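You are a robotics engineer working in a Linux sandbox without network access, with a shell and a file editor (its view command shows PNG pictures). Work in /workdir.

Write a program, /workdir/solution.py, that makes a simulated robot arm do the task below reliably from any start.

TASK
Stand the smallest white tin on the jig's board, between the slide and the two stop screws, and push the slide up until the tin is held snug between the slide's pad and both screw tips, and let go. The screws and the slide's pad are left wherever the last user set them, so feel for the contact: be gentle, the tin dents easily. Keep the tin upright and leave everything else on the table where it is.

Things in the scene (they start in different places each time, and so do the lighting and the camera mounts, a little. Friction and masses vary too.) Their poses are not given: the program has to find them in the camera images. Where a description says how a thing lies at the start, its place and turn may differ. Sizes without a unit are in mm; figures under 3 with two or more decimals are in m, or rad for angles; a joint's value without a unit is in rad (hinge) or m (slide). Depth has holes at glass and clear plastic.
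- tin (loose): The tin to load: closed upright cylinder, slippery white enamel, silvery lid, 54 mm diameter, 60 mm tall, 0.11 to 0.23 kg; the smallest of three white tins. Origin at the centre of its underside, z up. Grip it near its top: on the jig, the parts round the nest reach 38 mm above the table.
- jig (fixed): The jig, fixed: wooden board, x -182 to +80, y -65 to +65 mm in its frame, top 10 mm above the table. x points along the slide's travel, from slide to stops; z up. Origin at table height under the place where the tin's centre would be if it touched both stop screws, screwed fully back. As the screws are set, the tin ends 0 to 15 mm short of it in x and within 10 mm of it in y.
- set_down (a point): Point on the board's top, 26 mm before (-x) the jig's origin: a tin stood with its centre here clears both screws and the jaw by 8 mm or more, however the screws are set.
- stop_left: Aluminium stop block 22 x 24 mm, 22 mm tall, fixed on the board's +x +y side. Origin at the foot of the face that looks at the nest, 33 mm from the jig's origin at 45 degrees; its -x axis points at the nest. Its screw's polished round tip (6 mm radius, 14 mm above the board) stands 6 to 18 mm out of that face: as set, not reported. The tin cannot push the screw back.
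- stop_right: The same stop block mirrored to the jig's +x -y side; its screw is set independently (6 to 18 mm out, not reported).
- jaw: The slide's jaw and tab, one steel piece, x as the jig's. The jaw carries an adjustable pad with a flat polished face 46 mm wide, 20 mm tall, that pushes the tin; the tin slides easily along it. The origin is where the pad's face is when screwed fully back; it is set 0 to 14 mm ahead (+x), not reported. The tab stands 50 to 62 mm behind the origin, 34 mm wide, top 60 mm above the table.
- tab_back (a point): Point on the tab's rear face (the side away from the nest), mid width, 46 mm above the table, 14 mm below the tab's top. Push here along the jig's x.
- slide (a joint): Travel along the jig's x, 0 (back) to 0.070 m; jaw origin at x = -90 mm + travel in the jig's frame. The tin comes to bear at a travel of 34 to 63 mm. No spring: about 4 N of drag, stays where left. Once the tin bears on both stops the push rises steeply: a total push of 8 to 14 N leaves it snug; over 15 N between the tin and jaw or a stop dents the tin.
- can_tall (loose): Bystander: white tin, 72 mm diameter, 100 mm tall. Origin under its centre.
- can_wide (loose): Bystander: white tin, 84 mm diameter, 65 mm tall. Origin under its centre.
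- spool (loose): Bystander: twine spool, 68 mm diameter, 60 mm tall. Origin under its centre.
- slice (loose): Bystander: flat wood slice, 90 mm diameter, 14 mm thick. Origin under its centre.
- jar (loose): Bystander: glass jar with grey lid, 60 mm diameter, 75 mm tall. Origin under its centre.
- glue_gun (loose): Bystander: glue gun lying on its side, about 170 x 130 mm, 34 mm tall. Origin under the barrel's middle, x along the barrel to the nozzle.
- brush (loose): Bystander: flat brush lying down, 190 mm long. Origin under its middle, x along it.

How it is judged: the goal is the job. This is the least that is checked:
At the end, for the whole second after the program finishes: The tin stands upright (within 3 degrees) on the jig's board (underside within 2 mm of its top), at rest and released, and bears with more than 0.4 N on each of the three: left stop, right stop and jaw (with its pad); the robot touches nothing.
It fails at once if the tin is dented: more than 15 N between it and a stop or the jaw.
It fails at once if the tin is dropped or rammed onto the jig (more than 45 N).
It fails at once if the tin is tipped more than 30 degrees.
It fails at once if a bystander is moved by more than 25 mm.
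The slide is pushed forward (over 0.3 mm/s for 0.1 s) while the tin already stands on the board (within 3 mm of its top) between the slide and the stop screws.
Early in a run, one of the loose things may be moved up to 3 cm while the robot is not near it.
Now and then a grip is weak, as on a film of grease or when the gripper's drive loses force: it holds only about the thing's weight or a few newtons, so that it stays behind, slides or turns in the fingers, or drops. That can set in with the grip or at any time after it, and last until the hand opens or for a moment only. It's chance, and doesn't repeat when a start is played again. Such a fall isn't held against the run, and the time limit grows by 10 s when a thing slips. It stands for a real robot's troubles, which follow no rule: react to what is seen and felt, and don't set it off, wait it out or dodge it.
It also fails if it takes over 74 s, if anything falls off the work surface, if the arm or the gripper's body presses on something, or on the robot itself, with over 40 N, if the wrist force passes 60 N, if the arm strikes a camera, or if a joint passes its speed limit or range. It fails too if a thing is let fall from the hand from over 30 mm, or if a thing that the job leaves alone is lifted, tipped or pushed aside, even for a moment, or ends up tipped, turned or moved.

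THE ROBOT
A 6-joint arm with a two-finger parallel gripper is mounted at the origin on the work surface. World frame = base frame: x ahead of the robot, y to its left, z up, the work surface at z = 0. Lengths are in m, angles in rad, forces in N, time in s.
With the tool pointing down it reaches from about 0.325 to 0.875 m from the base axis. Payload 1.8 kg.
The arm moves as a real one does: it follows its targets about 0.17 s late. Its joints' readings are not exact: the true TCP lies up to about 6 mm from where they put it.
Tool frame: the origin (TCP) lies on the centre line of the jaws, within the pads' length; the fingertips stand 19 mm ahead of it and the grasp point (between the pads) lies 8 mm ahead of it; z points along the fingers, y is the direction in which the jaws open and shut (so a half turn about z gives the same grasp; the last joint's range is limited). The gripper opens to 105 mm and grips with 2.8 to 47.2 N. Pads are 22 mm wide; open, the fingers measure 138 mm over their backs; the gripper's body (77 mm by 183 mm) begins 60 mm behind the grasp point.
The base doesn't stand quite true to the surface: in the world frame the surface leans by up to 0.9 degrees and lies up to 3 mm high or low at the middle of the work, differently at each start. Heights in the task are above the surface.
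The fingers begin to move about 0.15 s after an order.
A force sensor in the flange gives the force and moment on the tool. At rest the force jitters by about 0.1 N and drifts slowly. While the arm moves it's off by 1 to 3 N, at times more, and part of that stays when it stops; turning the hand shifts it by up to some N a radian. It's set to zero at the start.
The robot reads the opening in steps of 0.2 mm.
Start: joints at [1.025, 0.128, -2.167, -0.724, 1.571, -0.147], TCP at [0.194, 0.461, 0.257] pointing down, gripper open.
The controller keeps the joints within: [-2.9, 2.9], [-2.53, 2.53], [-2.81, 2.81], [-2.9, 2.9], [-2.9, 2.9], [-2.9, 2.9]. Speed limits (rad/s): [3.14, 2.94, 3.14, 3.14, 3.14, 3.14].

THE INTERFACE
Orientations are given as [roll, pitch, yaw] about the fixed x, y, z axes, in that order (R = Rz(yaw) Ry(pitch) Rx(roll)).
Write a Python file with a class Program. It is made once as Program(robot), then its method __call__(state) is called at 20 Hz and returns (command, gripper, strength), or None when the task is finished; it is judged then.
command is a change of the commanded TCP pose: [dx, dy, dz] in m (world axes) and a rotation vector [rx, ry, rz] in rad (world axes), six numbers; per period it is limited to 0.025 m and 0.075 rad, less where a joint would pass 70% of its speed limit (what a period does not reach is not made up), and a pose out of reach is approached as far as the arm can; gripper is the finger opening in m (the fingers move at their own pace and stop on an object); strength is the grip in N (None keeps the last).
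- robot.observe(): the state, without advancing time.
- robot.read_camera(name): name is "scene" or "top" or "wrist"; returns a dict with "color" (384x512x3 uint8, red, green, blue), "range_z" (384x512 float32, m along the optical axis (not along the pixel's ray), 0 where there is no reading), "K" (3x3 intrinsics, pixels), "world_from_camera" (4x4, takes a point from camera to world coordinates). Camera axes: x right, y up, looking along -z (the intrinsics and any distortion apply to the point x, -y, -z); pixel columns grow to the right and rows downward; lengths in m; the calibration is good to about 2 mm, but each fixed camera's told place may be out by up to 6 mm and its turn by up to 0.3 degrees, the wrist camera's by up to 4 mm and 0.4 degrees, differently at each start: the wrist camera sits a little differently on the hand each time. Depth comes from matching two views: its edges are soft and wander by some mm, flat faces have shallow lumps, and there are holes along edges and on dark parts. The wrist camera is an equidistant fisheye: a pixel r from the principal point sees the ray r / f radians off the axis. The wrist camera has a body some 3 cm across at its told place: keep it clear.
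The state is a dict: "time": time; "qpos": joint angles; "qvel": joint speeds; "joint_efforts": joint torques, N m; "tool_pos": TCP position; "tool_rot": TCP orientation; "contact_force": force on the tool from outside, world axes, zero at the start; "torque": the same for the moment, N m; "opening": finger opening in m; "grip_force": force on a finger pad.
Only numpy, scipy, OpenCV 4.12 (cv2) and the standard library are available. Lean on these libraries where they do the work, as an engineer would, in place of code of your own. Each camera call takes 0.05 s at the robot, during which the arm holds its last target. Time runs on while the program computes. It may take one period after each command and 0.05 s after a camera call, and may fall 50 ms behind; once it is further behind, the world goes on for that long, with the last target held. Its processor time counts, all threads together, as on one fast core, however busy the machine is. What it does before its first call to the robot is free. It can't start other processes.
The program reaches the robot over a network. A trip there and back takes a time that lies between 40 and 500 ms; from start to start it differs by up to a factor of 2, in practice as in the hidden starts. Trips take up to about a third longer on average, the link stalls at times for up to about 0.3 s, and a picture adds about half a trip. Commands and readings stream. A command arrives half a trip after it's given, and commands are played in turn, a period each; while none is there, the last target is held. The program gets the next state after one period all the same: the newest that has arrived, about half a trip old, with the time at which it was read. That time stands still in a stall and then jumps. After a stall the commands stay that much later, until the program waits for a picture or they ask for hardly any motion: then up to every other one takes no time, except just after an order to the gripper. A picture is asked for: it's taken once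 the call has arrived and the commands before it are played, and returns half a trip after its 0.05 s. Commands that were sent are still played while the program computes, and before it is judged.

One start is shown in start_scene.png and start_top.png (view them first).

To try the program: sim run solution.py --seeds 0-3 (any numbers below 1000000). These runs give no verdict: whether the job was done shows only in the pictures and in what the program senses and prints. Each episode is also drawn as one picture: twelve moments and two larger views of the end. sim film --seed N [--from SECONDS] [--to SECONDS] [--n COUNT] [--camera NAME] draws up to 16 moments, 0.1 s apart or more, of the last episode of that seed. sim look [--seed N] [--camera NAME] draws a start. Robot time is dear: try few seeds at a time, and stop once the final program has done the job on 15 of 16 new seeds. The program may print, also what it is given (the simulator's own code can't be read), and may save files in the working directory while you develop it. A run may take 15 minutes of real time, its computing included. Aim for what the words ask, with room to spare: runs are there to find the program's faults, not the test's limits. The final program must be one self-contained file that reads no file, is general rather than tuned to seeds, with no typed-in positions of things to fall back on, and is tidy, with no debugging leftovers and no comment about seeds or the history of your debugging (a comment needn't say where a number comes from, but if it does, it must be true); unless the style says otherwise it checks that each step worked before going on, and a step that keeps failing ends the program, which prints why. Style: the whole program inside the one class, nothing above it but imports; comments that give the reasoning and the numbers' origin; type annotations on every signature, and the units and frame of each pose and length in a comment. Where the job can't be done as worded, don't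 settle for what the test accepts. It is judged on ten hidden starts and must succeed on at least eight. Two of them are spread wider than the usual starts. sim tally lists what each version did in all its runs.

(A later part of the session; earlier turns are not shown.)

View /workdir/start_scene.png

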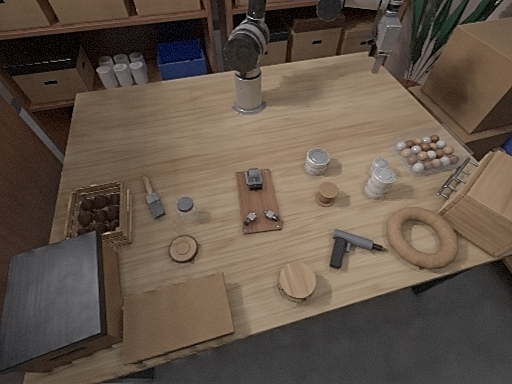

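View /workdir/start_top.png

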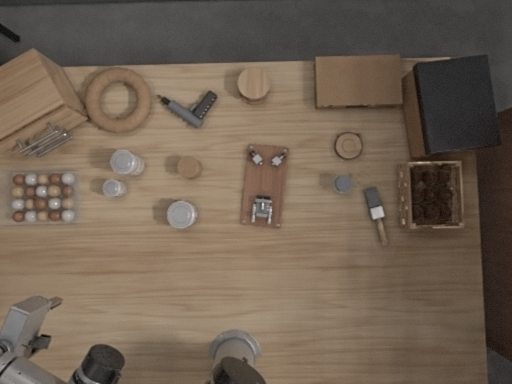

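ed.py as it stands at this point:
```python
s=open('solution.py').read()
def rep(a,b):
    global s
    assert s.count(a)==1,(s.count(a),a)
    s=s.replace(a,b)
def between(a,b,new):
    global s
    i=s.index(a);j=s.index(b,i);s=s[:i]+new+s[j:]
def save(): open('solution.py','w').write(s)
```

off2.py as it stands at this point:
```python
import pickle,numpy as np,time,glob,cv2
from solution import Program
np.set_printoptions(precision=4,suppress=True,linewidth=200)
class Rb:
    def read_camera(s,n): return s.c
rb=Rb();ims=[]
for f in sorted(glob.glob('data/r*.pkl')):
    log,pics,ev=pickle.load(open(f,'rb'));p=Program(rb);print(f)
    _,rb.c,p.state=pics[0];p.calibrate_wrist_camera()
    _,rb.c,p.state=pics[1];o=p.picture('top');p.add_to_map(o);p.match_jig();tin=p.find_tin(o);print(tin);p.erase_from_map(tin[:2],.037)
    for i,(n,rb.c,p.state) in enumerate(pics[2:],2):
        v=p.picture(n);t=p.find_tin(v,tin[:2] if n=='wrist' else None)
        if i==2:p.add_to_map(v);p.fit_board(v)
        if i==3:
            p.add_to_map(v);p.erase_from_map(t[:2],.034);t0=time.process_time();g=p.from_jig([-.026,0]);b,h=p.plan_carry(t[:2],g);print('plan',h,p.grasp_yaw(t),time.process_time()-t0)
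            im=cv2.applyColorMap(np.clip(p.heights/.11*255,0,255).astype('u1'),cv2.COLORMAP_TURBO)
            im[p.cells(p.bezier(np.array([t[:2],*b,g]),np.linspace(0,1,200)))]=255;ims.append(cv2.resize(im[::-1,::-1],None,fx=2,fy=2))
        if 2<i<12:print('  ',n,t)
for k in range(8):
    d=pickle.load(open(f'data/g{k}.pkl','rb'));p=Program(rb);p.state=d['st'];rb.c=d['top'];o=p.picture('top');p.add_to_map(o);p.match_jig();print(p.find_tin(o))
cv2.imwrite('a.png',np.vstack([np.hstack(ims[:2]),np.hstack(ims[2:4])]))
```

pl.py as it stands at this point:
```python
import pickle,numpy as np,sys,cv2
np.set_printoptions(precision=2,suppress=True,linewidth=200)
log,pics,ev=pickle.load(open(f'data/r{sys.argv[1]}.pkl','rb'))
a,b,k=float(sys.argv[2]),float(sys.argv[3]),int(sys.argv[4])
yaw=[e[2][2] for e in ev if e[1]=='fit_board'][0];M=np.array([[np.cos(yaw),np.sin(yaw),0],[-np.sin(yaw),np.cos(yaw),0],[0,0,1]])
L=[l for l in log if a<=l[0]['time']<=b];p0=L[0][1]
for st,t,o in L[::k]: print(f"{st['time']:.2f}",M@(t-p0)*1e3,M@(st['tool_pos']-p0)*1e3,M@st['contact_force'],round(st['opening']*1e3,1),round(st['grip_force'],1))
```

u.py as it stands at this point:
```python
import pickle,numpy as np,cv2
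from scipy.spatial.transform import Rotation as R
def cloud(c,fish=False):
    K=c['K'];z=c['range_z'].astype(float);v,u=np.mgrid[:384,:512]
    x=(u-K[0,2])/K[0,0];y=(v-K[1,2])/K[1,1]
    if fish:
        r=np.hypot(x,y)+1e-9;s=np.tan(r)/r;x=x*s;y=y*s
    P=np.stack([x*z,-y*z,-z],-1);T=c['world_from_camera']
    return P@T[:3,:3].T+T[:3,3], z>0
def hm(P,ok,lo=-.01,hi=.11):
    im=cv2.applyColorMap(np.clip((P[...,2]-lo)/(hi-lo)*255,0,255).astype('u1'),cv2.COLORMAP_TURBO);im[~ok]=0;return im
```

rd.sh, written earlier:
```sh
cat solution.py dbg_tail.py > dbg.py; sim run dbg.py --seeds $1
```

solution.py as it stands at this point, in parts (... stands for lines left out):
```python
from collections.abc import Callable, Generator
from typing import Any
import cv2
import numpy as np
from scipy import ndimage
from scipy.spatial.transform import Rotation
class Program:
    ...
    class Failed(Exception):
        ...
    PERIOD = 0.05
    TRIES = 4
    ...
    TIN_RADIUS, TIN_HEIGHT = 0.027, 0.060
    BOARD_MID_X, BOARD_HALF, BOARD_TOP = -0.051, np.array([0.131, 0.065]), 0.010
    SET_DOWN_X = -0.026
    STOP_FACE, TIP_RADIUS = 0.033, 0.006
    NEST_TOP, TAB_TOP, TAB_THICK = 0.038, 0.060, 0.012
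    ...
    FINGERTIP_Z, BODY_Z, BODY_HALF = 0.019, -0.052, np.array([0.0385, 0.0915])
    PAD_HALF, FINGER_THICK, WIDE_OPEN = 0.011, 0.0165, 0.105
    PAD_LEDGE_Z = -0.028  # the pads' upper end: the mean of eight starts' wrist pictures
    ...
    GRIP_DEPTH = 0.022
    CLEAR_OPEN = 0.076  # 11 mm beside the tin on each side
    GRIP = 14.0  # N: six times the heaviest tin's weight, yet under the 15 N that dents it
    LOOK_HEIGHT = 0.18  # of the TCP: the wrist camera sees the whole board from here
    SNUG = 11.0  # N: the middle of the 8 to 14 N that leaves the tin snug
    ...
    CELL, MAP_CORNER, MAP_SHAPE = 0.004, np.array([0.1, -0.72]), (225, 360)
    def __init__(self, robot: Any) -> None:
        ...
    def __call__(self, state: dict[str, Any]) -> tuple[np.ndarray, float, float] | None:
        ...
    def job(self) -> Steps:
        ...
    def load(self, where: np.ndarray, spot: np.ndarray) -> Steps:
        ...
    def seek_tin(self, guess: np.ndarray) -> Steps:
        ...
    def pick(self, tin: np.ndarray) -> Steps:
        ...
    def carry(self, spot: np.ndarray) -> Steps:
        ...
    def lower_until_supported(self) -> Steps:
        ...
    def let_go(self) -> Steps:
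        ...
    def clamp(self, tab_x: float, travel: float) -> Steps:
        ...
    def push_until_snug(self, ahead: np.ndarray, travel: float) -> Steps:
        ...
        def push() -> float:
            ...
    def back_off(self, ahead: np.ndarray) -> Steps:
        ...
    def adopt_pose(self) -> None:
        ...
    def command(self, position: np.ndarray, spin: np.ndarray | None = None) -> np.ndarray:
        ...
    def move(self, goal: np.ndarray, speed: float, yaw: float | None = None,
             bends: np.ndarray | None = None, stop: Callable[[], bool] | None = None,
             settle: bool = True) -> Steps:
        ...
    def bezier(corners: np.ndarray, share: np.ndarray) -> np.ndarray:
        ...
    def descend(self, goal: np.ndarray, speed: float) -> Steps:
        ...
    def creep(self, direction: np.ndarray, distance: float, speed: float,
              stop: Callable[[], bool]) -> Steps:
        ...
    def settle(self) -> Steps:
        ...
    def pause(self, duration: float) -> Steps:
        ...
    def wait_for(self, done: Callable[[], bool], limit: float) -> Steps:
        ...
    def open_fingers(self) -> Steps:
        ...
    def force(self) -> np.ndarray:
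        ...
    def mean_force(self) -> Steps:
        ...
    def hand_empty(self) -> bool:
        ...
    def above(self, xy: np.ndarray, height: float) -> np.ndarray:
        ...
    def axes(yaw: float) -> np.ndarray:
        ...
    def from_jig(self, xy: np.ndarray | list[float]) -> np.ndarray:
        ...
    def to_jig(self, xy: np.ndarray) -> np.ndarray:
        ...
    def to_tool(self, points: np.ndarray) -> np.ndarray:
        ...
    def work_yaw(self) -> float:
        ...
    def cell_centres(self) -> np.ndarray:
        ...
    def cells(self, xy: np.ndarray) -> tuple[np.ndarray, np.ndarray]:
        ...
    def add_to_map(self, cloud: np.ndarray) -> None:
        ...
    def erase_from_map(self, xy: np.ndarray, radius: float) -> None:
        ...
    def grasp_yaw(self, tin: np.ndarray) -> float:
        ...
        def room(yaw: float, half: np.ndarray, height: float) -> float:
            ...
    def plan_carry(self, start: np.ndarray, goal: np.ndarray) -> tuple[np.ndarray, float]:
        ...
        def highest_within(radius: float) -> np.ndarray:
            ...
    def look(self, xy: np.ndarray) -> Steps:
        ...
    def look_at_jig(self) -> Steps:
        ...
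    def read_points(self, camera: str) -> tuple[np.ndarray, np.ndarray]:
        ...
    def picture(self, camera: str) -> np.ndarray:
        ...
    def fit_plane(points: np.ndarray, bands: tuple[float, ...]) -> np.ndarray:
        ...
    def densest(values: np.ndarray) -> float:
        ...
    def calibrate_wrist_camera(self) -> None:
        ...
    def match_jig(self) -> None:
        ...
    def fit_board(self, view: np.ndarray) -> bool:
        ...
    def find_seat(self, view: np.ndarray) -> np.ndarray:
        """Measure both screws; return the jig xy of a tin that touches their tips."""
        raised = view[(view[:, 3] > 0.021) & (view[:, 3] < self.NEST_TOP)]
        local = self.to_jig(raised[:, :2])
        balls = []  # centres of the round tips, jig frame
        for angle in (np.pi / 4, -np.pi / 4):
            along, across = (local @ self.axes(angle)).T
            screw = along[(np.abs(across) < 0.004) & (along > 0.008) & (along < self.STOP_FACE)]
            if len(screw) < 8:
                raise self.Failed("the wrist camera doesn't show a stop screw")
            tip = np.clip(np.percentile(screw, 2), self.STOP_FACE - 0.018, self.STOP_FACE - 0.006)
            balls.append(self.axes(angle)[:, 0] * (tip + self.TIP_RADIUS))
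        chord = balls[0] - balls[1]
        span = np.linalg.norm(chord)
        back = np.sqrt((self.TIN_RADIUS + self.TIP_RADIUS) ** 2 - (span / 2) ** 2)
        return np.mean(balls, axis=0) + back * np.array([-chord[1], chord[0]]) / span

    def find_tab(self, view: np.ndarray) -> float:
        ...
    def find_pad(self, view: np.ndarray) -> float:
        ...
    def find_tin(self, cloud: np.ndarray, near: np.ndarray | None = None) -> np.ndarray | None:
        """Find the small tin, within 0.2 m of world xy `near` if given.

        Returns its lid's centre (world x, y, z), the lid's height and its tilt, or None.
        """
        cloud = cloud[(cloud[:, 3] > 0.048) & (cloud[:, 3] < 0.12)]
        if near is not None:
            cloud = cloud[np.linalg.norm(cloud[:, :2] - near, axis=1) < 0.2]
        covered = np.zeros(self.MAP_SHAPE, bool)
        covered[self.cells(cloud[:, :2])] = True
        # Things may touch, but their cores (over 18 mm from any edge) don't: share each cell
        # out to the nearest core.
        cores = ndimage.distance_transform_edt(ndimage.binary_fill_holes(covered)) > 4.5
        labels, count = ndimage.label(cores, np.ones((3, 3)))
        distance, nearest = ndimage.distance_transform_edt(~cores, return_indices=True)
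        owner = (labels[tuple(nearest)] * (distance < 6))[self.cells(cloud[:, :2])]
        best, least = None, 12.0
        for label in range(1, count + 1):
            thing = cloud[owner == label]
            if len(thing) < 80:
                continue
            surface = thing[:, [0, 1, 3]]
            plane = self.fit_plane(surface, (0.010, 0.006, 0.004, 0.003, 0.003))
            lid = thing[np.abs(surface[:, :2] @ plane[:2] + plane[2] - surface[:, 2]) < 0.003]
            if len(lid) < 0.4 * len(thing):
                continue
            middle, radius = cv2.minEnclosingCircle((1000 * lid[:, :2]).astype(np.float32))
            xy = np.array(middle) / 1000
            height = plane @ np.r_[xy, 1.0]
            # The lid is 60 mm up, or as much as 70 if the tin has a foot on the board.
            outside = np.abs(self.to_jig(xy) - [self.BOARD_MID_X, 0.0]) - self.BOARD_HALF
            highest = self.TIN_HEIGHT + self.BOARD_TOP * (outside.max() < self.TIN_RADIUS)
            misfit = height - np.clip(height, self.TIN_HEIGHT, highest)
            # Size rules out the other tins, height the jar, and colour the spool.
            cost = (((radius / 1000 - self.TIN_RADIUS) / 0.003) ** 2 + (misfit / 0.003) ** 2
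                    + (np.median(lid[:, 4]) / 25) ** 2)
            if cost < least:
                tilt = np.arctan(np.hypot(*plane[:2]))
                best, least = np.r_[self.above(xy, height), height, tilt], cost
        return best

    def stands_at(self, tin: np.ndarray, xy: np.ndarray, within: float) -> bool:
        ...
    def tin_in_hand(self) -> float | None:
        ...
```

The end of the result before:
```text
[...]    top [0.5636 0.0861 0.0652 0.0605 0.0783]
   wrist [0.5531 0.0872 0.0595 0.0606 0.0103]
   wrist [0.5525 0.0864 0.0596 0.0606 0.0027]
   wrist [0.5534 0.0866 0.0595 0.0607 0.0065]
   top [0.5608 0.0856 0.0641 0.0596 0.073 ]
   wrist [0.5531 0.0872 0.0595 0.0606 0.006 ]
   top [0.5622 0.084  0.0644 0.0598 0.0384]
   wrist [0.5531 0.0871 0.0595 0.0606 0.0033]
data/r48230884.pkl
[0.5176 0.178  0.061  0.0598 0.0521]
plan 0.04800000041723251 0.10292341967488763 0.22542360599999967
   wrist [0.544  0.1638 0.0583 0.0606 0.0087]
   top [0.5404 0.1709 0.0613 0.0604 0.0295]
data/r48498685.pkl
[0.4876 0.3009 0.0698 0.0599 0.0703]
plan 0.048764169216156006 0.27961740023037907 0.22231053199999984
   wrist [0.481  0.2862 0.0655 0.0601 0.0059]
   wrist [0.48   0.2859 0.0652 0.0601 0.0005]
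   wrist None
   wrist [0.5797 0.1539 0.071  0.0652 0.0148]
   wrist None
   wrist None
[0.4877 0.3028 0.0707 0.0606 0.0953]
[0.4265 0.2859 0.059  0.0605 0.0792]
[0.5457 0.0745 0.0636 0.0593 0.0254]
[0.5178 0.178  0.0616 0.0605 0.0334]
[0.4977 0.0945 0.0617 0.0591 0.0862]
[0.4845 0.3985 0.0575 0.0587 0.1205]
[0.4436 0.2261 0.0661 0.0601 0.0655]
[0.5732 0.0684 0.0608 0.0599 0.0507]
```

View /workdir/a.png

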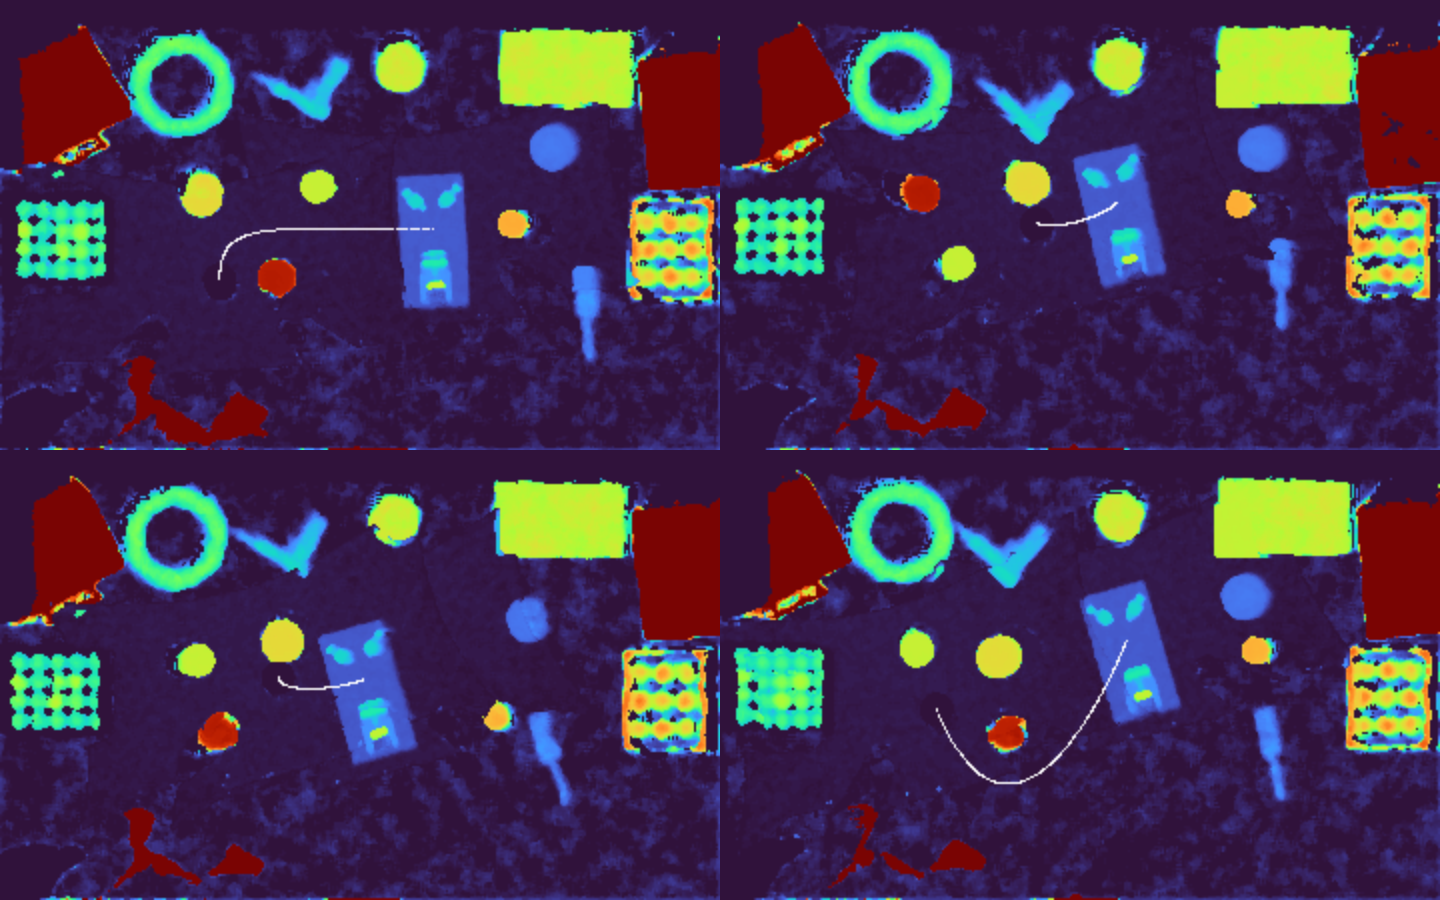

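```bash
cd /workdir; python3 - <<'E'
from ed import *
rep('''            middle, radius = cv2.minEnclosingCircle((1000 * lid[:, :2]).astype(np.float32))
''','''            outline = cv2.convexHull((1000 * lid[:, :2]).astype(np.float32))  # mm
            middle, radius = cv2.minEnclosingCircle(outline)
            print('fill',round(radius,1),round(cv2.contourArea(outline)/np.pi/radius**2,2)) if 20<radius<32 else 0
''')
save()
E
python3 off2.py | grep -A1 fill | grep -v -- -- | cut -c1-70
```

```text
fill 25.5 0.81
fill 22.4 0.79
fill 28.0 0.87
[0.4267 0.2856 0.0595 0.061  0.0375]
fill 26.5 0.94
fill 31.3 0.61
plan 0.04800000041723251 -0.9908484497385324 0.22859380799999984
fill 28.7 0.85
fill 25.1 0.74
fill 25.2 0.76
[0.5447 0.0754 0.0646 0.0603 0.0695]
fill 25.9 0.7
fill 26.9 0.9
fill 26.5 0.92
plan 0.04800000041723251 0.22529518906608104 0.2773159389999993
fill 28.9 0.85
fill 23.5 0.83
fill 24.7 0.75
   top [0.5636 0.0861 0.0652 0.0605 0.0783]
fill 30.5 0.8
fill 26.4 0.94
   wrist [0.5531 0.0872 0.0595 0.0606 0.0103]
fill 31.5 0.79
fill 27.1 0.91
   wrist [0.5525 0.0864 0.0596 0.0606 0.0027]
fill 26.3 0.94
   wrist [0.5534 0.0866 0.0595 0.0607 0.0065]
fill 30.5 0.81
fill 23.9 0.85
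fill 26.1 0.72
   top [0.5608 0.0856 0.0641 0.0596 0.073 ]
fill 31.9 0.76
fill 26.5 0.93
   wrist [0.5531 0.0872 0.0595 0.0606 0.006 ]
fill 29.6 0.83
fill 22.3 0.81
fill 25.3 0.74
   top [0.5622 0.084  0.0644 0.0598 0.0384]
fill 31.8 0.78
fill 26.5 0.93
   wrist [0.5531 0.0871 0.0595 0.0606 0.0033]
fill 29.6 0.85
fill 24.2 0.76
fill 24.8 0.76
fill 31.1 0.88
fill 26.3 0.94
fill 31.6 0.79
fill 27.0 0.92
fill 31.9 0.8
fill 26.4 0.94
fill 29.5 0.86
fill 24.9 0.83
fill 24.5 0.77
fill 31.6 0.9
fill 31.9 0.77
fill 26.7 0.92
fill 29.4 0.82
fill 22.0 0.87
fill 25.2 0.79
fill 31.2 0.76
fill 26.8 0.92
fill 31.3 0.8
fill 26.9 0.93
fill 26.0 0.96
fill 30.3 0.84
fill 23.6 0.84
fill 25.9 0.75
fill 31.6 0.88
fill 32.0 0.76
fill 26.3 0.94
fill 30.8 0.83
fill 23.7 0.85
fill 26.2 0.77
fill 31.3 0.77
fill 26.7 0.91
fill 31.7 0.77
fill 26.9 0.93
data/r48230884.pkl
fill 23.6 0.83
fill 24.2 0.81
fill 31.2 0.83
[0.5176 0.178  0.061  0.0598 0.0521]
fill 26.4 0.93
fill 26.4 0.94
plan 0.04800000041723251 0.10292341967488763 0.19638641199999896
fill 24.3 0.81
fill 25.7 0.76
fill 30.7 0.89
   top [0.5404 0.1709 0.0613 0.0604 0.0295]
fill 24.3 0.72
fill 23.2 0.83
fill 27.8 0.87
[0.4876 0.3009 0.0698 0.0599 0.0703]
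fill 26.3 0.93
plan 0.048764169216156006 0.27961740023037907 0.23321786099999997
fill 26.4 0.94
   wrist [0.48   0.2859 0.0652 0.0601 0.0005]
fill 23.1 0.7
   wrist None
fill 26.4 0.62
   wrist None
fill 23.8 0.81
fill 25.2 0.83
fill 29.4 0.85
[0.4877 0.3028 0.0707 0.0606 0.0953]
fill 23.0 0.85
fill 23.6 0.84
fill 28.0 0.86
[0.4265 0.2859 0.059  0.0605 0.0792]
fill 29.3 0.83
fill 23.5 0.81
fill 25.9 0.76
[0.5457 0.0745 0.0636 0.0593 0.0254]
fill 24.3 0.85
fill 23.5 0.88
fill 31.9 0.8
[0.5178 0.178  0.0616 0.0605 0.0334]
fill 24.4 0.7
fill 23.8 0.85
fill 31.4 0.82
[0.4977 0.0945 0.0617 0.0591 0.0862]
fill 29.9 0.83
fill 26.0 0.74
fill 23.3 0.78
[0.4845 0.3985 0.0575 0.0587 0.1205]
fill 26.1 0.84
fill 31.0 0.8
fill 24.9 0.76
[0.4436 0.2261 0.0661 0.0601 0.0655]
fill 26.8 0.7
fill 22.5 0.8
fill 32.0 0.89
[0.5732 0.0684 0.0608 0.0599 0.0507]
```

```bash
cd /workdir; python3 - <<'E'
from ed import *
between("            print('fill'","            xy = np.array(middle)","            fill = cv2.contourArea(outline) / (np.pi * radius ** 2)  # a whole lid: 0.75 to 0.95\n")
rep('''            # Size rules out the other tins, height the jar, and colour the spool.
''','''            # Size rules out the other tins, fill a part of one, height the jar, colour the spool.
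''')
rep('''(np.median(lid[:, 4]) / 25) ** 2)''','''(max(0.8 - fill, 0.0) / 0.05) ** 2 + (np.median(lid[:, 4]) / 25) ** 2)''')
save()
E
sh rd.sh 1-2; sh rd.sh 4-5
```

```text
seed 1: ran (38.0 s, 0.62 s of it while the program computed)
  peaks (forces smoothed over 0.04 s; joint_speed as a share of its limit): {'wrist_N': 12.92, 'joint_speed': 0.32}
  printed:
    0.0 calibrate_wrist_camera [0.0032 0.0025 0.0002]
    0.0 match_jig (None, array([0.5633, 0.0072]), 0.2617993877991494, array([-0.0139,  0.0042,  0.0076]))
    0.0 find_tin (array([0.5176, 0.178 , 0.061 , 0.0598, 0.0521]), array([0.0001, 0.1768]))
    3.7 fit_board (True, array([ 0.5655, -0.0008]), 0.2779044550172401, array([-0.0196,  0.0023,  0.0088]))
    3.7 find_seat [-0.0022 -0.0025]
    3.7 find_pad -0.07221266983394539
    3.7 find_tab -0.14087929152370343
    5.2 find_tin (array([0.5437, 0.164 , 0.0583, 0.0606, 0.01  ]), array([0.0242, 0.1645]))
    5.2 grasp_yaw 0.10337152981780709
    6.4 find_tin (array([0.544 , 0.1632, 0.0583, 0.0605, 0.0023]), array([0.0243, 0.1636]))
    9.6 plan_carry (array([[0.504 , 0.1632],
           [0.4953, 0.1006]]), 0.04800000041723251)
    10.6 tin_in_hand 0.05712214503072728
    12.6 tin_in_hand 0.05721083170446415
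    18.7 find_tin (array([ 0.5425, -0.0093,  0.0687,  0.0706,  0.0056]), array([-0.0244, -0.0019]))
    18.7 find_tab -0.14013559265764092
    PUSH gap 11.3 travel pred 42.2 real 41.5 drag 4.1/4.5 pad-sensor final 10.4 peak 10.4  wrist 11.1
    36.5 find_tin (array([ 0.5639, -0.0059,  0.0683,  0.0705,  0.0031]), array([-0.0029, -0.0045]))
    Done: the tin is seated, after a push of 11.1 N.
    tag 48230884
seed 2: ran (37.01 s, 0.57 s of it while the program computed)
  peaks (forces smoothed over 0.04 s; joint_speed as a share of its limit): {'wrist_N': 11.91, 'joint_speed': 0.31}
  printed:
    0.0 calibrate_wrist_camera [ 0.0046 -0.0006 -0.0011]
    0.0 match_jig (None, array([ 0.6282, -0.0691]), 0.17453292519943295, array([0.0056, 0.0111, 0.0004]))
    0.0 find_tin (array([0.5447, 0.0754, 0.0646, 0.0603, 0.0695]), array([-0.0572,  0.1569]))
    3.8 fit_board (True, array([ 0.6196, -0.067 ]), 0.22946330248816413, array([-0.0016,  0.01  , -0.0013]))
    3.8 find_seat [-0.0071 -0.0064]
    3.8 find_pad -0.08183489426192095
    3.8 find_tab -0.1463004319500411
    5.1 find_tin (array([0.5529, 0.0863, 0.0595, 0.0606, 0.0032]), array([-0.0301,  0.1645]))
    5.1 grasp_yaw 0.22946330248816404
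    6.4 find_tin (array([0.5539, 0.0864, 0.0596, 0.0606, 0.0072]), array([-0.029 ,  0.1643]))
    9.5 plan_carry (array([[ 0.5256,  0.0581],
           [ 0.5674, -0.0509]]), 0.04800000041723251)
    10.5 tin_in_hand 0.05697373857939745
    12.3 tin_in_hand 0.05679707642562709
    17.9 find_tin (array([ 0.5962, -0.0792,  0.0678,  0.0707,  0.0071]), array([-0.0255, -0.0066]))
    17.9 find_tab -0.1459266865240234
    PUSH gap 12.1 travel pred 47.4 real 46.4 drag 4.1/4.5 pad-sensor final 9.9 peak 9.9  wrist 10.3
    35.5 find_tin (array([ 0.6124, -0.0762,  0.0677,  0.0707,  0.0062]), array([-0.0091, -0.0073]))
    Done: the tin is seated, after a push of 10.3 N.
    tag 47537269
seed 1 drawn, picture: /workdir/pics/film_15_1.png
seed 2 drawn, picture: /workdir/pics/film_15_2.png
2 run
seed 4: ran (38.3 s, 0.62 s of it while the program computed)
  peaks (forces smoothed over 0.04 s; joint_speed as a share of its limit): {'wrist_N': 12.06, 'joint_speed': 0.3}
  printed:
    0.0 calibrate_wrist_camera [ 0.0008 -0.0003 -0.0033]
    0.0 match_jig (None, array([ 0.6768, -0.0856]), 0.08726646259971647, array([-0.0107, -0.0031,  0.0084]))
    0.0 find_tin (array([0.493 , 0.0964, 0.0635, 0.0607, 0.0133]), array([-0.1672,  0.1973]))
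    4.2 fit_board (True, array([ 0.6775, -0.0853]), 0.08467945959443511, array([-0.0157,  0.001 ,  0.01  ]))
    4.2 find_seat [-0.0021 -0.0023]
    4.2 find_pad -0.07365067617398295
    4.2 find_tab -0.14351940481643
    6.0 find_tin (array([0.5133, 0.0904, 0.0618, 0.0605, 0.0069]), array([-0.1488,  0.1889]))
    6.0 grasp_yaw 0.08467945959443512
    7.4 find_tin (array([0.5138, 0.0887, 0.0618, 0.0605, 0.0032]), array([-0.1483,  0.1872]))
    10.7 plan_carry (array([[ 0.5987,  0.0039],
           [ 0.6518, -0.0498]]), 0.04800000041723251)
    11.7 tin_in_hand 0.057560609193697314
    13.9 tin_in_hand 0.057473876431746694
    20.2 find_tin (array([ 0.6525, -0.0893,  0.0701,  0.0705,  0.004 ]), array([-0.0253, -0.0019]))
    20.2 find_tab -0.14365069793296217
    PUSH gap 11.4 travel pred 44.7 real 42.3 drag 4.1/4.5 pad-sensor final 10.2 peak 10.2  wrist 10.5
    36.7 find_tin (array([ 0.6742, -0.0887,  0.0698,  0.0705,  0.0042]), array([-0.0035, -0.0032]))
    Done: the tin is seated, after a push of 10.5 N.
    tag 47901146
seed 5: ran (38.63 s, 0.64 s of it while the program computed)
  peaks (forces smoothed over 0.04 s; joint_speed as a share of its limit): {'wrist_N': 12.38, 'joint_speed': 0.29}
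  printed:
    0.0 calibrate_wrist_camera [-0.001  -0.0013 -0.0025]
    0.0 match_jig (None, array([0.6282, 0.0131]), -0.17453292519943295, array([-0.    ,  0.0131, -0.0065]))
    0.0 find_tin (array([0.4823, 0.3944, 0.0566, 0.058 , 0.05  ]), array([-0.2099,  0.3502]))
    3.7 fit_board (True, array([0.6266, 0.0134]), -0.1298828989953826, array([-0.0058,  0.0143,  0.0006]))
    3.7 find_seat [-0.0034  0.0039]
    3.7 find_pad -0.07544167833344642
    3.7 find_tab -0.14174931234122373
    5.8 find_tin (array([0.4529, 0.4063, 0.0632, 0.0608, 0.003 ]), array([-0.2231,  0.3671]))
    5.8 grasp_yaw -0.12988289899538263
    6.9 find_tin (array([0.4531, 0.4054, 0.0634, 0.0608, 0.0029]), array([-0.2228,  0.3662]))
    10.0 plan_carry (array([[0.6563, 0.3212],
           [0.7568, 0.1761]]), 0.04800000041723251)
    10.9 tin_in_hand 0.057070524961130645
    15.1 tin_in_hand 0.056983561122629964
    20.5 find_tin (array([0.6023, 0.0211, 0.0683, 0.0709, 0.0084]), array([-0.025 ,  0.0045]))
    20.5 find_tab -0.14193972813336775
    PUSH gap 12.9 travel pred 45.2 real 42.6 drag 4.1/4.4 pad-sensor final 10.5 peak 10.5  wrist 10.3
    37.1 find_tin (array([0.6217, 0.0188, 0.0682, 0.0709, 0.007 ]), array([-0.0055,  0.0047]))
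    Done: the tin is seated, after a push of 10.3 N.
    tag 47745865
seed 4 drawn, picture: /workdir/pics/film_17_4.png
seed 5 drawn, picture: /workdir/pics/film_17_5.png
2 run
```

View /workdir/pics/film_15_1.png

```bash
cd /workdir; sim tally
```

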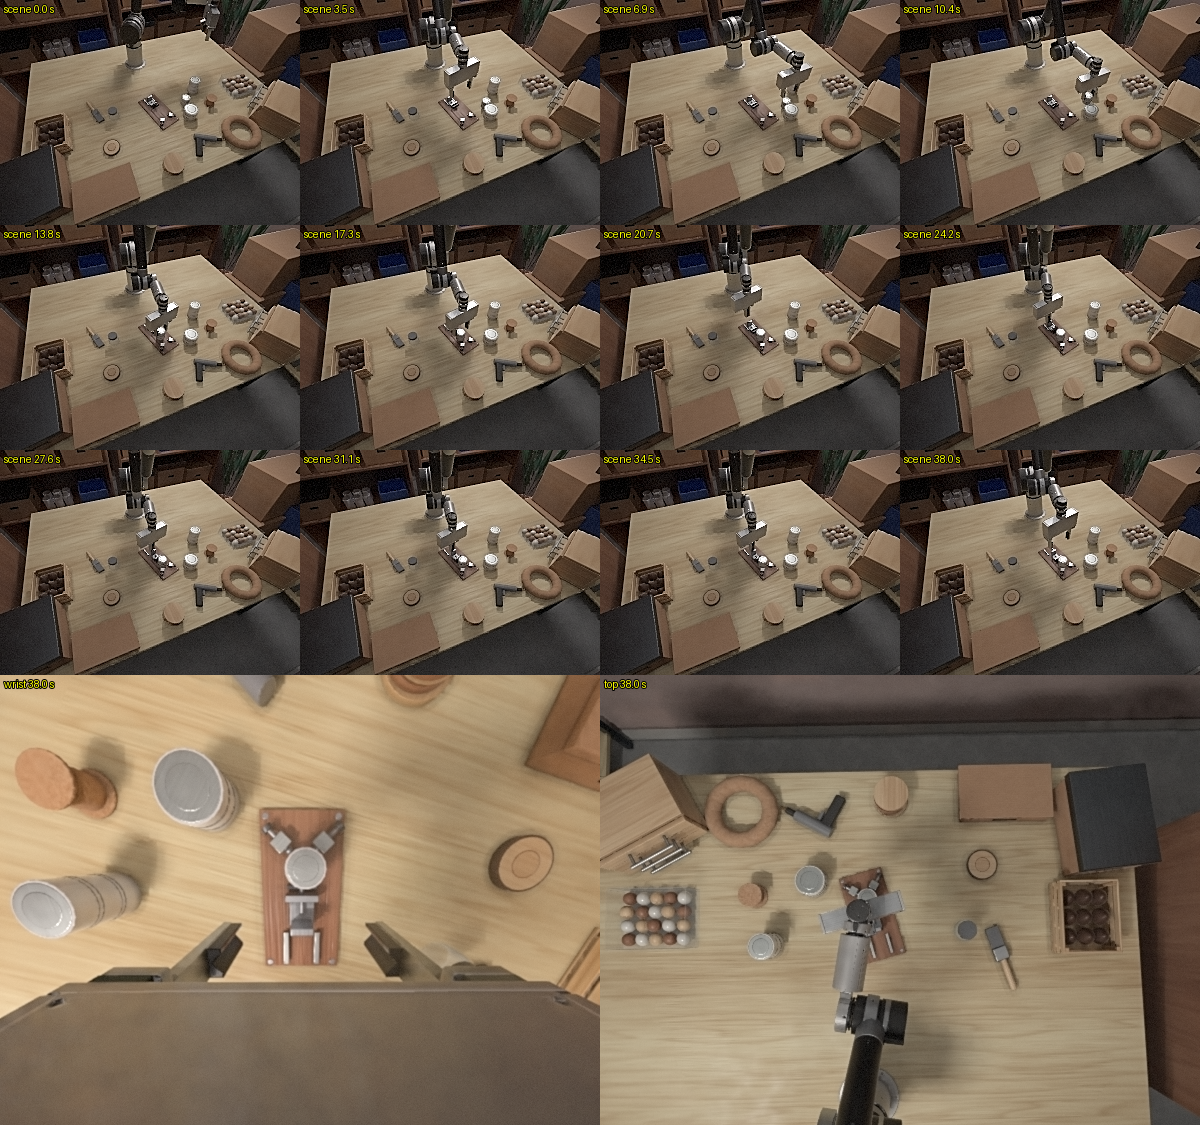

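```text
version 1, grab.py: 8 runs, on seeds 0-7; peak wrist force 0 N, highest fall 0 mm, largest shift of a thing to be left alone 0 mm
version 2, ex.py: 1 runs, on seeds 3; peak wrist force 2 N, highest fall 0 mm, largest shift of a thing to be left alone 0 mm
version 3, dbg.py: 1 runs, on seeds 3; peak wrist force 12 N, highest fall 0 mm, largest shift of a thing to be left alone 0 mm
version 4, dbg.py: 3 runs, on seeds 0-2; peak wrist force 15 N, highest fall 0 mm, largest shift of a thing to be left alone 0 mm
version 5, dbg.py: 4 runs, on seeds 1-2,4-5; peak wrist force 13 N, highest fall 0 mm, largest shift of a thing to be left alone 0 mm
The program as it stands hasn't run.
```

```bash
cd /workdir; python3 - <<'E'
from ed import *
rep('''            tip = np.clip(np.percentile(screw, 2), self.STOP_FACE - 0.018, self.STOP_FACE - 0.006)
''','''            # Soft depth edges were found to shave about 1 mm off the tip.
            tip = np.clip(np.percentile(screw, 2) - 0.001,
                          self.STOP_FACE - 0.018, self.STOP_FACE - 0.006)
''')
save()
E
cat > inj_tail.py <<'E'

_D = Program
class Program(_D):
    faults = FAULTS; until = -1; z0 = None
    def __call__(s, st):
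        r = super().__call__(st)
        if r is None: return r
        held = st['grip_force'] > 10 and 0.045 < st['opening'] < 0.06
        if not held: s.z0 = None
        elif s.z0 is None: s.z0 = s.target[2]
        if s.faults and held and st['time'] > s.until + 1:
            f = s.faults[0]
            if (f == 'lift' and s.target[2] > s.z0 + .003) or (f != 'lift' and s.to_jig(s.target[:2])[1] < f):
                s.faults = s.faults[1:]; s.until = st['time'] + .5; print('INJECT', f, st['time'])
        return (r[0], 0.058, r[2]) if st['time'] < s.until else r
E
inj(){ (cat solution.py dbg_tail.py; sed "s/FAULTS/$2/" inj_tail.py) > inj.py; sim run inj.py --seeds $1; }
inj 6-6 "['lift',0.085]"; inj 7-7 "[0.07]"
```

```text
seed 6: ran (27.51 s, 0.57 s of it while the program computed)
  peaks (forces smoothed over 0.04 s; joint_speed as a share of its limit): {'wrist_N': 2.95, 'joint_speed': 0.48}
  printed:
    0.0 calibrate_wrist_camera [ 0.0019 -0.0015  0.0024]
    0.0 match_jig (None, array([ 0.5842, -0.1829]), -0.17453292519943295, array([-0.0097, -0.002 ,  0.0066]))
    0.0 find_tin (array([0.572 , 0.0689, 0.0621, 0.0612, 0.0386]), array([-0.0557,  0.2458]))
    4.0 fit_board (True, array([ 0.5831, -0.1796]), -0.16040272508769046, array([-0.0165,  0.0084,  0.0099]))
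    4.0 find_seat [-0.0135 -0.0013]
    4.0 find_pad -0.08119844412768874
    4.0 find_tab -0.1420445272683342
    5.7 find_tin (array([0.5982, 0.0706, 0.0601, 0.0608, 0.0082]), array([-0.0251,  0.2495]))
    5.7 grasp_yaw 0.1886631253111754
    6.9 find_tin (array([0.5984, 0.0708, 0.0601, 0.0607, 0.002 ]), array([-0.0248,  0.2497]))
    10.1 plan_carry (array([[ 0.5984, -0.0492],
           [ 0.5419, -0.1398]]), 0.04800000041723251)
    INJECT lift 10.1833
    11.1 tin_in_hand None
    The tin slipped as it was lifted.
    13.6 find_tin (array([0.599 , 0.0723, 0.0601, 0.0608, 0.0055]), array([-0.0245,  0.2513]))
    13.6 grasp_yaw 0.3631960505106083
    15.3 find_tin (array([0.5977, 0.0723, 0.0601, 0.0607, 0.0031]), array([-0.0258,  0.251 ]))
    18.5 plan_carry (array([[ 0.5977, -0.0477],
           [ 0.5419, -0.1398]]), 0.04800000041723251)
    19.5 tin_in_hand 0.05673017355047982
    INJECT 0.085 20.7
    The tin slipped out on the way.
    24.4 find_tin None
    26.0 find_tin None
    Gave up at 26.0 s: no upright small tin is in sight
    tag 51725760
seed 6 drawn, picture: /workdir/pics/film_18_6.png
1 run
seed 7: ran (53.06 s, 0.62 s of it while the program computed)
  peaks (forces smoothed over 0.04 s; joint_speed as a share of its limit): {'wrist_N': 15.11, 'joint_speed': 0.41}
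  printed:
    0.0 calibrate_wrist_camera [0.0019 0.0009 0.0001]
    0.0 match_jig (None, array([ 0.6042, -0.1669]), -0.17453292519943295, array([ 0.0103,  0.011 , -0.001 ]))
    0.0 find_tin (array([0.4451, 0.2246, 0.0667, 0.0607, 0.0608]), array([-0.2246,  0.3579]))
    3.9 fit_board (True, array([ 0.6009, -0.1638]), -0.15323935438759514, array([-0.002 ,  0.0147,  0.0009]))
    3.9 find_seat [-0.0072 -0.0078]
    3.9 find_pad -0.077074153119543
    3.9 find_tab -0.1414419476681107
    6.0 find_tin (array([0.4297, 0.2233, 0.0628, 0.0608, 0.0048]), array([-0.2283,  0.3564]))
    6.0 grasp_yaw -1.2004369055841928
    7.9 find_tin (array([0.4298, 0.223 , 0.063 , 0.0609, 0.0033]), array([-0.2281,  0.3561]))
    11.1 plan_carry (array([[ 0.5599, -0.0911],
           [ 0.574 , -0.0475]]), 0.04800000041723251)
    12.3 tin_in_hand 0.05701459897270709
    INJECT 0.07 14.3917
    The tin slipped out on the way.
    18.6 find_tin (array([ 0.5582, -0.098 ,  0.0693,  0.0709,  0.009 ]), array([-0.0523,  0.0585]))
    19.7 find_tin (array([ 0.558 , -0.0982,  0.0693,  0.071 ,  0.0051]), array([-0.0524,  0.0583]))
    19.7 grasp_yaw 0.021293570811837775
    21.0 find_tin (array([ 0.5582, -0.098 ,  0.0694,  0.0709,  0.0028]), array([-0.0523,  0.0585]))
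    24.1 plan_carry (array([[ 0.5865, -0.1262],
           [ 0.574 , -0.1275]]), 0.04800000041723251)
    25.0 tin_in_hand 0.05684361873773468
    26.1 tin_in_hand 0.056873704646810096
    32.0 find_tin (array([ 0.5746, -0.1675,  0.0683,  0.071 ,  0.0065]), array([-0.0254, -0.0077]))
    32.0 find_tab -0.14134421240766465
    PUSH gap 13.6 travel pred 42.8 real 43.4 drag 4.1/4.3 pad-sensor final 10.4 peak 10.4  wrist 10.5
    51.6 find_tin (array([ 0.5927, -0.1703,  0.0682,  0.0709,  0.0043]), array([-0.0072, -0.0077]))
    Done: the tin is seated, after a push of 10.5 N.
    tag 45551752
seed 7 drawn, picture: /workdir/pics/film_19_7.png
1 run
```

```bash
cd /workdir; sim film --seed 6 --from 20.6 --to 22.2 --n 16 --camera wrist; python3 pl.py 45551752 13 19 3; python3 - <<'E'
from u import *
log,pics,ev=pickle.load(open(f'/workdir/data/r51725760.pkl','rb'))
i=-2
cv2.imwrite('/workdir/a.png',cv2.resize(np.hstack([pics[i][1]['color'][...,::-1],hm(*cloud(pics[i][1],True))]),None,fx=1.5,fy=1.5))
E
```

View /workdir/a.png

```text
picture: /workdir/pics/part_0_6.png
13.04 [0. 0. 0.] [-28.18  49.07   1.88] [-2.85 -4.14 -1.97] 53.7 14.0
13.19 [ 20.67 -32.45  -0.31] [-13.71  25.12   1.86] [-2.44 -4.11 -2.49] 53.7 14.0
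13.34 [ 42.23 -65.59  -0.68] [ 4.36 -4.34  3.13] [-1.06 -5.15 -1.72] 53.7 14.0
13.49 [ 63.26 -97.16  -1.1 ] [ 25.32 -36.59   3.29] [-1.86 -4.67 -1.75] 53.7 14.0
13.64 [  82.61 -125.62   -1.55] [ 46.59 -69.41   2.8 ] [-2.37 -4.85 -2.57] 53.7 14.0
13.79 [  99.5  -150.2    -2.02] [  67.16 -100.56    2.37] [-1.26 -4.53 -1.13] 53.7 14.0
13.94 [ 113.55 -170.94   -2.51] [  85.94 -128.6     1.93] [-1.8  -4.12 -2.02] 53.7 14.0
14.09 [ 124.76 -188.47   -3.  ] [ 102.12 -152.71    1.44] [-1.74 -4.34 -1.34] 53.7 14.0
14.24 [ 133.41 -203.78   -3.48] [ 115.14 -172.5     0.94] [-1.92 -4.07 -1.15] 53.7 14.0
14.39 [ 139.95 -217.89   -3.94] [ 125.94 -189.88    0.46] [-1.12 -3.38 -1.64] 53.7 14.0
14.54 [ 144.87 -231.54   -4.36] [ 134.36 -205.3    -0.01] [-0.74 -3.91 -2.28] 53.7 14.0
14.69 [ 148.63 -245.05   -4.75] [ 141.06 -219.54   -0.13] [-0.9  -3.71  0.21] 56.9 0.0
14.84 [ 151.57 -258.22   -5.08] [ 146.03 -233.33   -0.32] [ 0.19 -3.52 -0.29] 57.9 0.0
14.99 [ 153.86 -270.38   -5.36] [ 149.72 -246.88   -0.7 ] [-1.56 -3.86  0.41] 58.1 0.0
15.14 [ 155.6  -280.58   -5.56] [ 152.59 -259.96   -1.02] [-0.08 -3.11 -0.41] 56.7 0.0
15.29 [ 156.39 -285.37   -5.53] [ 154.82 -271.93   -1.27] [ 0.56 -3.82  0.08] 34.4 0.0
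15.44 [ 155.77 -280.06   -3.85] [ 156.07 -280.26   -1.91] [-0.08 -2.78 -0.17] 30.1 0.0
15.59 [ 155.01 -273.55   -1.78] [ 156.51 -284.2    -3.46] [-0.74 -3.59  0.08] 29.9 0.0
15.74 [ 154.82 -271.93   -1.27] [ 156.08 -283.99   -4.07] [-0.3  -3.33 -0.09] 29.9 0.0
15.89 [ 154.82 -271.93   -1.27] [ 156.22 -279.8    -4.03] [-0.23 -3.38 -0.28] 29.9 0.0
16.04 [ 154.82 -271.93   -1.27] [ 157.17 -274.61   -0.64] [-0.18 -3.29  0.36] 29.9 0.0
16.19 [ 154.82 -271.93   -1.27] [ 156.11 -272.37   -0.  ] [-0.14 -2.93 -0.6 ] 29.9 0.0
16.34 [ 154.82 -271.93   -1.27] [ 155.54 -271.74   -0.24] [ 0.02 -3.8  -0.24] 29.9 0.0
16.49 [ 154.82 -271.93   -1.27] [ 155.21 -271.51   -0.38] [ 0.11 -3.87  0.04] 30.8 0.0
16.64 [ 154.82 -271.93   -1.27] [ 154.92 -271.38   -0.56] [-0.23 -3.41 -0.37] 53.9 0.0
16.79 [ 154.82 -271.93   -0.66] [ 154.9  -271.37   -0.53] [-0.19 -3.31 -0.14] 74.4 0.0
16.94 [ 154.82 -271.93    7.5 ] [ 154.86 -271.37   -0.56] [-0.3  -3.57 -0.1 ] 76.0 0.0
17.09 [ 154.82 -271.93   19.96] [ 154.34 -271.25    0.49] [ 0.29 -3.64 -0.45] 76.0 0.0
17.24 [ 154.82 -271.93   28.13] [ 153.28 -271.01    7.96] [ 0.31 -3.22 -0.19] 76.0 0.0
17.39 [ 154.82 -271.93   33.51] [ 152.06 -270.72   19.54] [-0.2  -3.71  0.02] 76.0 0.0
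17.54 [ 154.82 -271.93   52.68] [ 153.59 -271.06   28.39] [ 0.02 -3.3   0.03] 76.0 0.0
17.69 [ 154.82 -271.93   68.3 ] [ 153.31 -271.     34.58] [-0.16 -3.8  -1.08] 76.0 0.0
17.84 [ 154.82 -271.93   69.54] [ 154.22 -271.2    53.05] [-0.13 -3.27 -1.  ] 76.0 0.0
17.99 [ 154.82 -271.93   69.54] [ 155.36 -271.48   68.95] [ 0.16 -3.75  1.22] 76.0 0.0
18.14 [ 154.82 -271.93   69.54] [ 154.84 -271.35   70.42] [-0.26 -3.06 -0.38] 90.7 0.0
18.29 [ 154.82 -271.93   69.54] [ 154.83 -271.34   70.37] [-0.3  -3.51 -0.47] 104.3 0.0
18.44 [ 154.82 -271.93   69.54] [ 154.94 -271.38   70.46] [-0.03 -3.54 -0.04] 104.9 0.0
18.59 [ 154.82 -271.93   69.54] [ 154.98 -271.39   70.51] [-0.14 -3.44 -0.22] 104.9 0.0
18.91 [ 148.88 -260.25   70.12] [ 155.02 -271.37   70.53] [-0.34 -3.82  0.09] 104.9 0.0
```

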